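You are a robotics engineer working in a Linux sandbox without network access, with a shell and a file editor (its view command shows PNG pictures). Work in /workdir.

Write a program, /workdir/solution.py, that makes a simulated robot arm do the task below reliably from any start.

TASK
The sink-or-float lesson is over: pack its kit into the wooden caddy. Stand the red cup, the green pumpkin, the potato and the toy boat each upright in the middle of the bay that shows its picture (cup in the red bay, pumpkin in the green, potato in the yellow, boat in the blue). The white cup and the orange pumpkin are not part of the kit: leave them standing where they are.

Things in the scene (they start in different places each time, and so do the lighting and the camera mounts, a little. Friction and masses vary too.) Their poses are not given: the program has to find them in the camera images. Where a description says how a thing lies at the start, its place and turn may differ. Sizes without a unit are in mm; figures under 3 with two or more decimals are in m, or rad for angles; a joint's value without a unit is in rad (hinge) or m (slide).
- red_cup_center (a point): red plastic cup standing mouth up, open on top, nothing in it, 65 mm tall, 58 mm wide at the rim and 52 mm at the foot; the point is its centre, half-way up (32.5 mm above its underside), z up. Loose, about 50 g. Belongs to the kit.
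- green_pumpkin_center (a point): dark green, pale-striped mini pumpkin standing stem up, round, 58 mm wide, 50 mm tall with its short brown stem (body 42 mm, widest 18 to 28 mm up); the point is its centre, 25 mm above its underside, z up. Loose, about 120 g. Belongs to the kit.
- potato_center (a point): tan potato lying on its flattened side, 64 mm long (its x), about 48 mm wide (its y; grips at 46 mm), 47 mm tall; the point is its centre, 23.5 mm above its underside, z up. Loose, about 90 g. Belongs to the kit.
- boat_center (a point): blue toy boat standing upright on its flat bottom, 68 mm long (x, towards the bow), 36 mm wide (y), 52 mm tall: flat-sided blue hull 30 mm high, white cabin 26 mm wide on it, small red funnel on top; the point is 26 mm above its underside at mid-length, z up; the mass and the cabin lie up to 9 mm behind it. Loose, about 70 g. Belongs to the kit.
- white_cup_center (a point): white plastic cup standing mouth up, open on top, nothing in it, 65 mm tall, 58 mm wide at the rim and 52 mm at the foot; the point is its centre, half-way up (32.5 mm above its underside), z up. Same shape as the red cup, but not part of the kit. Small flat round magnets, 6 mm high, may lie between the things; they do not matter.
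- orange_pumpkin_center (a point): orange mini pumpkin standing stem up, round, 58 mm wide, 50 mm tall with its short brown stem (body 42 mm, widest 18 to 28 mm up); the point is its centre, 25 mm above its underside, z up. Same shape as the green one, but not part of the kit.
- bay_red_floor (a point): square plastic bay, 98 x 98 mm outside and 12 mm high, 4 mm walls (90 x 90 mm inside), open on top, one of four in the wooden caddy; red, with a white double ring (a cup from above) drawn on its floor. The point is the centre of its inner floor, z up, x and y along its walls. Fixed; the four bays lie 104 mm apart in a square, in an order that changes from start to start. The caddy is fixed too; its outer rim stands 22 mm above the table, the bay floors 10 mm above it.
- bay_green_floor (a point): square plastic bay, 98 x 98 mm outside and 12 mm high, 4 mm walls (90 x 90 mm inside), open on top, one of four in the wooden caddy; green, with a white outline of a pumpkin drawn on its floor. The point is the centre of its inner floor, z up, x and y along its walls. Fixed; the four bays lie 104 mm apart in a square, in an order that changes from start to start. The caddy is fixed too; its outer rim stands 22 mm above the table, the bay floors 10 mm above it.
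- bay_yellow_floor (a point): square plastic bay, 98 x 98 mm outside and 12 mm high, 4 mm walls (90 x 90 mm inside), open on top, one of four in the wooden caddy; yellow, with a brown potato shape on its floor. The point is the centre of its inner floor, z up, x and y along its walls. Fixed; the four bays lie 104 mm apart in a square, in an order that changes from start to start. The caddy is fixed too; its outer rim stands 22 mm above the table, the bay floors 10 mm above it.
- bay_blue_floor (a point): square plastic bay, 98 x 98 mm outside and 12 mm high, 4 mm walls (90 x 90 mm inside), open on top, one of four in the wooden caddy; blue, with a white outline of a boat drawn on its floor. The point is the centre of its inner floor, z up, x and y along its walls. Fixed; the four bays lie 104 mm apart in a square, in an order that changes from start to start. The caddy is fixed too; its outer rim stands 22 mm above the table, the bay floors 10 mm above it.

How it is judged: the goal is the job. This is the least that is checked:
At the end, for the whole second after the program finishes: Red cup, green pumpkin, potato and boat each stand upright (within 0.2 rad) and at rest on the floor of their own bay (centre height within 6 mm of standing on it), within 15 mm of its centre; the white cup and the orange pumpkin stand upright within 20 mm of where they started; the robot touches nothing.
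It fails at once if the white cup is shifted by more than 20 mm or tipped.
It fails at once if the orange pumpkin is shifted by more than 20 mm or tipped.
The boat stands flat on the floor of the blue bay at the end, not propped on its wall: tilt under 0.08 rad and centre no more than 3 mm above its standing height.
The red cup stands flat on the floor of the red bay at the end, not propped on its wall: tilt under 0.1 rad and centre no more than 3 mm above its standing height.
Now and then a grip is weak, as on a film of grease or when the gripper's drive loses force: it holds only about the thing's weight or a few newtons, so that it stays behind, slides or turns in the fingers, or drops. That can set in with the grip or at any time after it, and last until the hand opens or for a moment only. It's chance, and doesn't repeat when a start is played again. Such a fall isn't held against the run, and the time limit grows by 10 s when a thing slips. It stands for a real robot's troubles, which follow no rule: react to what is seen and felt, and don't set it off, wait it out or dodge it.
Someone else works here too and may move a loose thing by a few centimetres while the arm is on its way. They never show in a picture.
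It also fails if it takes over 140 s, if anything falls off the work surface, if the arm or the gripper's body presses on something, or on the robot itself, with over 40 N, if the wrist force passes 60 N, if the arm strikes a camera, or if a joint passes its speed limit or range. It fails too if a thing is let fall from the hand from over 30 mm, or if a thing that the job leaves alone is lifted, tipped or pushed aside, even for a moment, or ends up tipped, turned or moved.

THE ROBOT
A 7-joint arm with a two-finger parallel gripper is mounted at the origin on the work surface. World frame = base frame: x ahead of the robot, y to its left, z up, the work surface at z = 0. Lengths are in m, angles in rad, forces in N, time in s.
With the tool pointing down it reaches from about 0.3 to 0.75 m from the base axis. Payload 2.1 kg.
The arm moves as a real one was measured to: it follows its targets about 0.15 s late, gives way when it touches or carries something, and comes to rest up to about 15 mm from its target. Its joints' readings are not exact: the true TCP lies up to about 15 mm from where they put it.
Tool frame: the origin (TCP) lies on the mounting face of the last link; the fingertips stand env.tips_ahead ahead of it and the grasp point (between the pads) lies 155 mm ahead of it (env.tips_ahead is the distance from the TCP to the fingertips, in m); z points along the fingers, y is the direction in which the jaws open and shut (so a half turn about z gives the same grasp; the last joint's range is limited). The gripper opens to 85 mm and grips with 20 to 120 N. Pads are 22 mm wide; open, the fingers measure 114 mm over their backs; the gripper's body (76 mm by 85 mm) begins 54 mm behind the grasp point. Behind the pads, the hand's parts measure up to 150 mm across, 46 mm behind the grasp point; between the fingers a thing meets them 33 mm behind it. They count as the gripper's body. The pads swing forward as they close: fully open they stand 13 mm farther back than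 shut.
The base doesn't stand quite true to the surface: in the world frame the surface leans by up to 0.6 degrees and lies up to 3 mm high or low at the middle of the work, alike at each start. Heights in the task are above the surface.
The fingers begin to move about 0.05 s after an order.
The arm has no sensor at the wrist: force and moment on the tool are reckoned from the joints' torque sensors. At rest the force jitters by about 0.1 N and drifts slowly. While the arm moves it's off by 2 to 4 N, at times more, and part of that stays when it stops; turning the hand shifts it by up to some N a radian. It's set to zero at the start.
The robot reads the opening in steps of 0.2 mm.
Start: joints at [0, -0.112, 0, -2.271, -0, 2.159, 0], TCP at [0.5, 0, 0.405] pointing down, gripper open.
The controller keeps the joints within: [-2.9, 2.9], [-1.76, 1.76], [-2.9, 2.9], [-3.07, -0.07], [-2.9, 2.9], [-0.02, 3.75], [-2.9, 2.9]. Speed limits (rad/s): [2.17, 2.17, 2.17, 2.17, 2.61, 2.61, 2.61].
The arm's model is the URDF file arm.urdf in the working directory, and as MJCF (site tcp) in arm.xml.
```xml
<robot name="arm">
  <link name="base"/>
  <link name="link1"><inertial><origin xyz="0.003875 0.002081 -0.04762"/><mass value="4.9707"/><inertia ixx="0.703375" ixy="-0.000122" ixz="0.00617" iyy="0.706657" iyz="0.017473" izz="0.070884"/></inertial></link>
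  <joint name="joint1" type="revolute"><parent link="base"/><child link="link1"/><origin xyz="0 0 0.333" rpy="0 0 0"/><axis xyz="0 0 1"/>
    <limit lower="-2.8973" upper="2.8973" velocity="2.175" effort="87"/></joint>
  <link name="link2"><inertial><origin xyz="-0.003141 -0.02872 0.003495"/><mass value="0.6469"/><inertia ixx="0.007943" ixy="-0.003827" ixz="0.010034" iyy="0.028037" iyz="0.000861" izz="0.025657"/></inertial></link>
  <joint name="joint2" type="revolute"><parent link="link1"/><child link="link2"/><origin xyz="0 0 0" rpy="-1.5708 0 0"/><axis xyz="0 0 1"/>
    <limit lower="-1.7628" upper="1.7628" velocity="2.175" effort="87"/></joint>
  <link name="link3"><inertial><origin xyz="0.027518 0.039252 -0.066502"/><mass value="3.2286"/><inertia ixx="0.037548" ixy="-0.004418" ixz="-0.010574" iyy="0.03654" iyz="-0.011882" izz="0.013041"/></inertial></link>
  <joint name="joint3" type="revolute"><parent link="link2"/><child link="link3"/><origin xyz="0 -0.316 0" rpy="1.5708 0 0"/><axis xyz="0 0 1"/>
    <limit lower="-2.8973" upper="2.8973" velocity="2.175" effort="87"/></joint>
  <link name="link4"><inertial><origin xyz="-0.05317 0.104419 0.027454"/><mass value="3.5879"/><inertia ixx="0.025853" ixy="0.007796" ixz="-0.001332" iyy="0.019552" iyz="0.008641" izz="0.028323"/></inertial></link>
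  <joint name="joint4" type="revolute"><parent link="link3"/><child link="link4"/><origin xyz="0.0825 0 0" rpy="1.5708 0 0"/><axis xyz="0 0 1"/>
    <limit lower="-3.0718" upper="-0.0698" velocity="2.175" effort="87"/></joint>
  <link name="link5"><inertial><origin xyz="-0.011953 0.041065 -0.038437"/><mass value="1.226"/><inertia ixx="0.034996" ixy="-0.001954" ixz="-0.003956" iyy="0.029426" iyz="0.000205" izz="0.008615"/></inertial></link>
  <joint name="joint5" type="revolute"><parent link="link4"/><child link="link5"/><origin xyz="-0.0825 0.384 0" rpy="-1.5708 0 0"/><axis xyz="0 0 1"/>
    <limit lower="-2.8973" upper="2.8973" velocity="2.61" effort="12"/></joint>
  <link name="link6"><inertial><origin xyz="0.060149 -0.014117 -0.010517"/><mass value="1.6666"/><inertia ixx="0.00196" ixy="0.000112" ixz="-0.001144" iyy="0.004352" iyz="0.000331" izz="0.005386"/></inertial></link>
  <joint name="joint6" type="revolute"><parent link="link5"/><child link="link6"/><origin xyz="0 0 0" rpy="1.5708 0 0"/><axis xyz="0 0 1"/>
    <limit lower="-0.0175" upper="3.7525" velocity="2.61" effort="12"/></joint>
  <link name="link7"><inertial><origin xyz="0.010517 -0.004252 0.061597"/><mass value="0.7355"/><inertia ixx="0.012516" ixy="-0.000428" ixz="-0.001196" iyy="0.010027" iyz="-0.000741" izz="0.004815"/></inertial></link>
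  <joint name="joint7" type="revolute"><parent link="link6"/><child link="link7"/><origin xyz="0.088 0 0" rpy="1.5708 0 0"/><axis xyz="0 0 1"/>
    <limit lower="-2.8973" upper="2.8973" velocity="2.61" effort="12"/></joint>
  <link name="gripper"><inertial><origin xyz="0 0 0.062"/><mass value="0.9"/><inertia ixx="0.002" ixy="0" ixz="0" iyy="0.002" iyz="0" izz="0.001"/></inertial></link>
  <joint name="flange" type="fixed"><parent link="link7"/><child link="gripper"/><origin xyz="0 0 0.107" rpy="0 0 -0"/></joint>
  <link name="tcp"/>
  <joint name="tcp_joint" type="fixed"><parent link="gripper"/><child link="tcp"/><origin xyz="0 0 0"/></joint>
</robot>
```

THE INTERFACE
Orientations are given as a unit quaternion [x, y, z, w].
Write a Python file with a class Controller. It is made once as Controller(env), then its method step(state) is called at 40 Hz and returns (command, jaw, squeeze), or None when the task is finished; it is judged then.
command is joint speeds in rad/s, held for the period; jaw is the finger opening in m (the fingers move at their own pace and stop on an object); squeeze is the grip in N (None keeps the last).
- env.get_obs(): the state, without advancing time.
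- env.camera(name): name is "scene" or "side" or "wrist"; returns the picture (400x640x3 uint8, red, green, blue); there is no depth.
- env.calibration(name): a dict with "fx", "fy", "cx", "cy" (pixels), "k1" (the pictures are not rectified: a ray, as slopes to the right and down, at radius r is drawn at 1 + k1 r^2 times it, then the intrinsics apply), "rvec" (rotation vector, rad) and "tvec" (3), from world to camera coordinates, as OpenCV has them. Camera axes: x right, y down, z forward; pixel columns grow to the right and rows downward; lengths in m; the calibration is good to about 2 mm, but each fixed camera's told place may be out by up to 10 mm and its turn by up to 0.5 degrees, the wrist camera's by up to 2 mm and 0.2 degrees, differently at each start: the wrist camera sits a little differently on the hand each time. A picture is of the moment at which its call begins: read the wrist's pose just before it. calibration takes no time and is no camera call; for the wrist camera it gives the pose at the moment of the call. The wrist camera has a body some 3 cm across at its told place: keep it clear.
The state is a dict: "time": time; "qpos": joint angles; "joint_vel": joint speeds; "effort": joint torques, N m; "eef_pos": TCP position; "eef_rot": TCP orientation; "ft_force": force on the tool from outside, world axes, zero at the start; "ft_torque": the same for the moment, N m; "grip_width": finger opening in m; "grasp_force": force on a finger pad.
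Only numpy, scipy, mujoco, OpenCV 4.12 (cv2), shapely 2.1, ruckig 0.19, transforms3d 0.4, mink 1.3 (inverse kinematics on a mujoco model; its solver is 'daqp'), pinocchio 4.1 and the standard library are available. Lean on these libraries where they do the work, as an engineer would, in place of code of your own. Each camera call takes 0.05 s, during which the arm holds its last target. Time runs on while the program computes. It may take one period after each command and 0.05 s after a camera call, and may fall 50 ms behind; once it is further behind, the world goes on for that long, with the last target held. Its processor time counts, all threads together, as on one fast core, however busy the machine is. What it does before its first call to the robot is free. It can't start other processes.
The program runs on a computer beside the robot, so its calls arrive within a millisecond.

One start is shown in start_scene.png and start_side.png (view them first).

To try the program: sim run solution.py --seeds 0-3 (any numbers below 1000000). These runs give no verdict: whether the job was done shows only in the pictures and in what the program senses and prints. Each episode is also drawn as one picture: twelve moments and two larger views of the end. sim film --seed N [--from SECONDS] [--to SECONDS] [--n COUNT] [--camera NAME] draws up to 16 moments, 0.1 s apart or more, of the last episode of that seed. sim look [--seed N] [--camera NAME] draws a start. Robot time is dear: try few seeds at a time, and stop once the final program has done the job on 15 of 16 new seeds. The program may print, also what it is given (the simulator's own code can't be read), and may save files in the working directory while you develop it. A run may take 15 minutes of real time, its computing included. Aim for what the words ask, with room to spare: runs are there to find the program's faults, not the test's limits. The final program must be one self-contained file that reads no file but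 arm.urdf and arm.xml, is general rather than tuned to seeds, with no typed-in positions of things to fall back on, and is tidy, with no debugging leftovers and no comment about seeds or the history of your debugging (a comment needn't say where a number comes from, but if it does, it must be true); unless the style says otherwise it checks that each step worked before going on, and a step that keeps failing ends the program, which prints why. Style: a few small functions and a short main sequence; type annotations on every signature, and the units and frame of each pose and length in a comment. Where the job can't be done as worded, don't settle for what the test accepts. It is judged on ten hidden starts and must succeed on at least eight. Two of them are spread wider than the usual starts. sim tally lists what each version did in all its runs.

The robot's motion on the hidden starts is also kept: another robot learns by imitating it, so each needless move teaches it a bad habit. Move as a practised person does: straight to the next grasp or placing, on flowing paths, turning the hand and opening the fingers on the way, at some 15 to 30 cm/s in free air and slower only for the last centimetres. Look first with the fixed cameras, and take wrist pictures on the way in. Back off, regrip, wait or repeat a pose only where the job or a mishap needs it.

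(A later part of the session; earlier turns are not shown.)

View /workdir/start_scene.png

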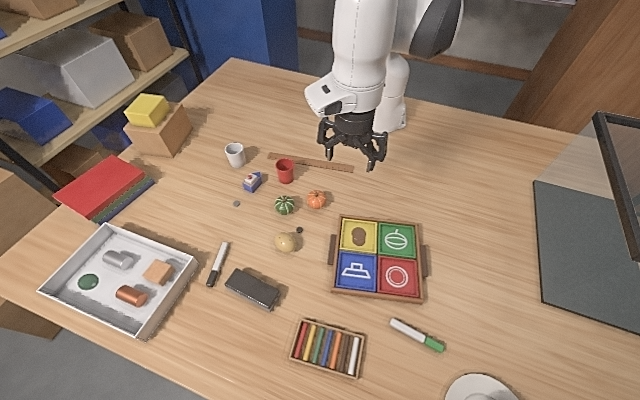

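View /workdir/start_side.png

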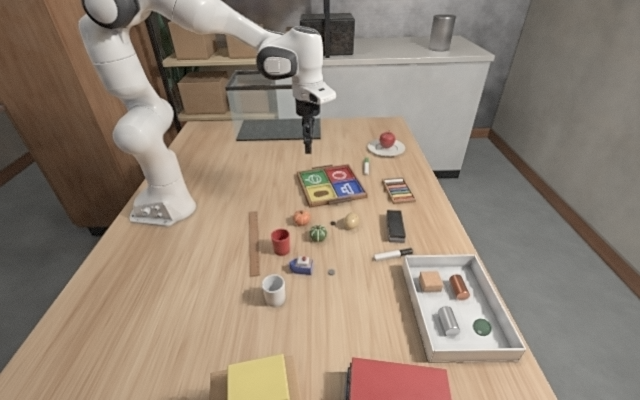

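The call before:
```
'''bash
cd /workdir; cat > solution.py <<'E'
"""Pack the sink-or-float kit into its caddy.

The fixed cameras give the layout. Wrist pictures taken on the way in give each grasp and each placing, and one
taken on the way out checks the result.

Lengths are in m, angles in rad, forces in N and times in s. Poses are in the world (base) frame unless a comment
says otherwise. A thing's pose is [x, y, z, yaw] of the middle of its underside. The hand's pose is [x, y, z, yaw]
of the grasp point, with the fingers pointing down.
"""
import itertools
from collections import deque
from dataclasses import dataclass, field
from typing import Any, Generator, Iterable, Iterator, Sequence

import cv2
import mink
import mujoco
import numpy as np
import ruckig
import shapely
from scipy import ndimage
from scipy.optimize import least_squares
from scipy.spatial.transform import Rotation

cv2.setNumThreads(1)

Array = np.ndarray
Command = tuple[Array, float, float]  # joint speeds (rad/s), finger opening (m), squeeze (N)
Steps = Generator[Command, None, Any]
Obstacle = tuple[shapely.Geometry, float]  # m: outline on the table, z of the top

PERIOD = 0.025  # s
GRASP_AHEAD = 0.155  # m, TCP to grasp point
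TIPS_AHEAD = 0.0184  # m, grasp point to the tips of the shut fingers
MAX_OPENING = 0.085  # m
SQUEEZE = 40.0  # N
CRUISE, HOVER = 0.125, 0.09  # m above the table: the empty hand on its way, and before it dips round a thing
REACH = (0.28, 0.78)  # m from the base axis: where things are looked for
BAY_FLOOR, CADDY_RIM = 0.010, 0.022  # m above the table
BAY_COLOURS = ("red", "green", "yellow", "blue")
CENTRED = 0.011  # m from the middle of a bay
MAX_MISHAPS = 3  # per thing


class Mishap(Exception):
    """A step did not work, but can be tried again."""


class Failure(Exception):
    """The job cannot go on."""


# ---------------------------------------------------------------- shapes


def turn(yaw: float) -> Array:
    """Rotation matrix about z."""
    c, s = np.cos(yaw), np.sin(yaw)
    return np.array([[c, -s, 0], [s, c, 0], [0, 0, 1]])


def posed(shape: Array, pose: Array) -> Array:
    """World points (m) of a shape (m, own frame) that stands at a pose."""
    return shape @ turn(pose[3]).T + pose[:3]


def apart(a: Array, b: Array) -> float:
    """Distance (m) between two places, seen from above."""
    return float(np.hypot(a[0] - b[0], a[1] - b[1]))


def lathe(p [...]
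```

View /workdir/pics/p.png

```text
seed 17: ran (25.82 s, 0.37 s of it while the program computed)
  peaks (forces smoothed over 0.04 s; joint_speed as a share of its limit): {'wrist_N': 9.26, 'joint_speed': 0.54}
    5.7 potato clr 42 inhand [  0.5 -32.6] yaw 0.51 dz 1.2 off 1.8
    11.7 green pumpkin clr 24 inhand [ -0.2 -32.5] yaw -0.03 dz 0.3 off 2.9
    17.2 boat clr 78 inhand [ -6.6 -32.2] yaw -0.57 dz -0.0 off 1.2
    24.2 red cup clr 9 inhand [ -1.2 -54.5] yaw 0.51 dz 1.2 off 1.9
    The kit is packed.
seed 18: ran (22.65 s, 0.2 s of it while the program computed)
  peaks (forces smoothed over 0.04 s; joint_speed as a share of its limit): {'wrist_N': 10.69, 'joint_speed': 0.47}; upsets: ['red_cup was moved 35 mm at 1.0 s']
    6.6 red cup clr 52 inhand [ -0.6 -54.7] yaw 0.00 dz 1.8 off 4.5
    14.0 green pumpkin clr 50 inhand [  0.4 -32.6] yaw 0.00 dz 1.7 off 5.9
    At 16.3 s the potato is not standing upright under the hand.
    At 17.7 s the potato is not standing upright under the hand.
    At 19.2 s the potato is not standing upright under the hand.
    At 20.5 s the potato is not standing upright under the hand.
    Stopped: the potato is not standing upright under the hand, after 4 tries.
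seed 19: ran (32.66 s, 0.18 s of it while the program computed)
  peaks (forces smoothed over 0.04 s; joint_speed as a share of its limit): {'wrist_N': 8.84, 'joint_speed': 0.4}
    6.4 red cup clr 33 inhand [ -0.1 -53.1] yaw -0.00 dz 0.7 off 4.4
    13.5 green pumpkin clr 19 inhand [ -0.3 -33. ] yaw 0.81 dz -0.8 off 6.6
    22.2 boat clr 95 inhand [  6.2 -31.5] yaw -0.65 dz -2.0 off 4.6
    31.1 potato clr 95 inhand [ -1.9 -33.1] yaw -0.66 dz -1.1 off 3.8
    The kit is packed.
seed 20: ran (30.68 s, 0.18 s of it while the program computed)
  peaks (forces smoothed over 0.04 s; joint_speed as a share of its limit): {'wrist_N': 12.11, 'joint_speed': 0.49}; upsets: ['red_cup was moved 26 mm at 0.7 s']
    5.2 red cup clr 100 inhand [  0.9 -54.5] yaw 0.00 dz 2.4 off 2.1
    12.4 green pumpkin clr 35 inhand [ -1.5 -32.4] yaw -0.81 dz -0.3 off 3.1
    20.2 potato clr 67 inhand [ -1.2 -32.5] yaw 0.71 dz 2.3 off 4.4
    29.1 boat clr 54 inhand [  5.5 -32.8] yaw 0.87 dz 0.1 off 2.3
    The kit is packed.
4 run
```

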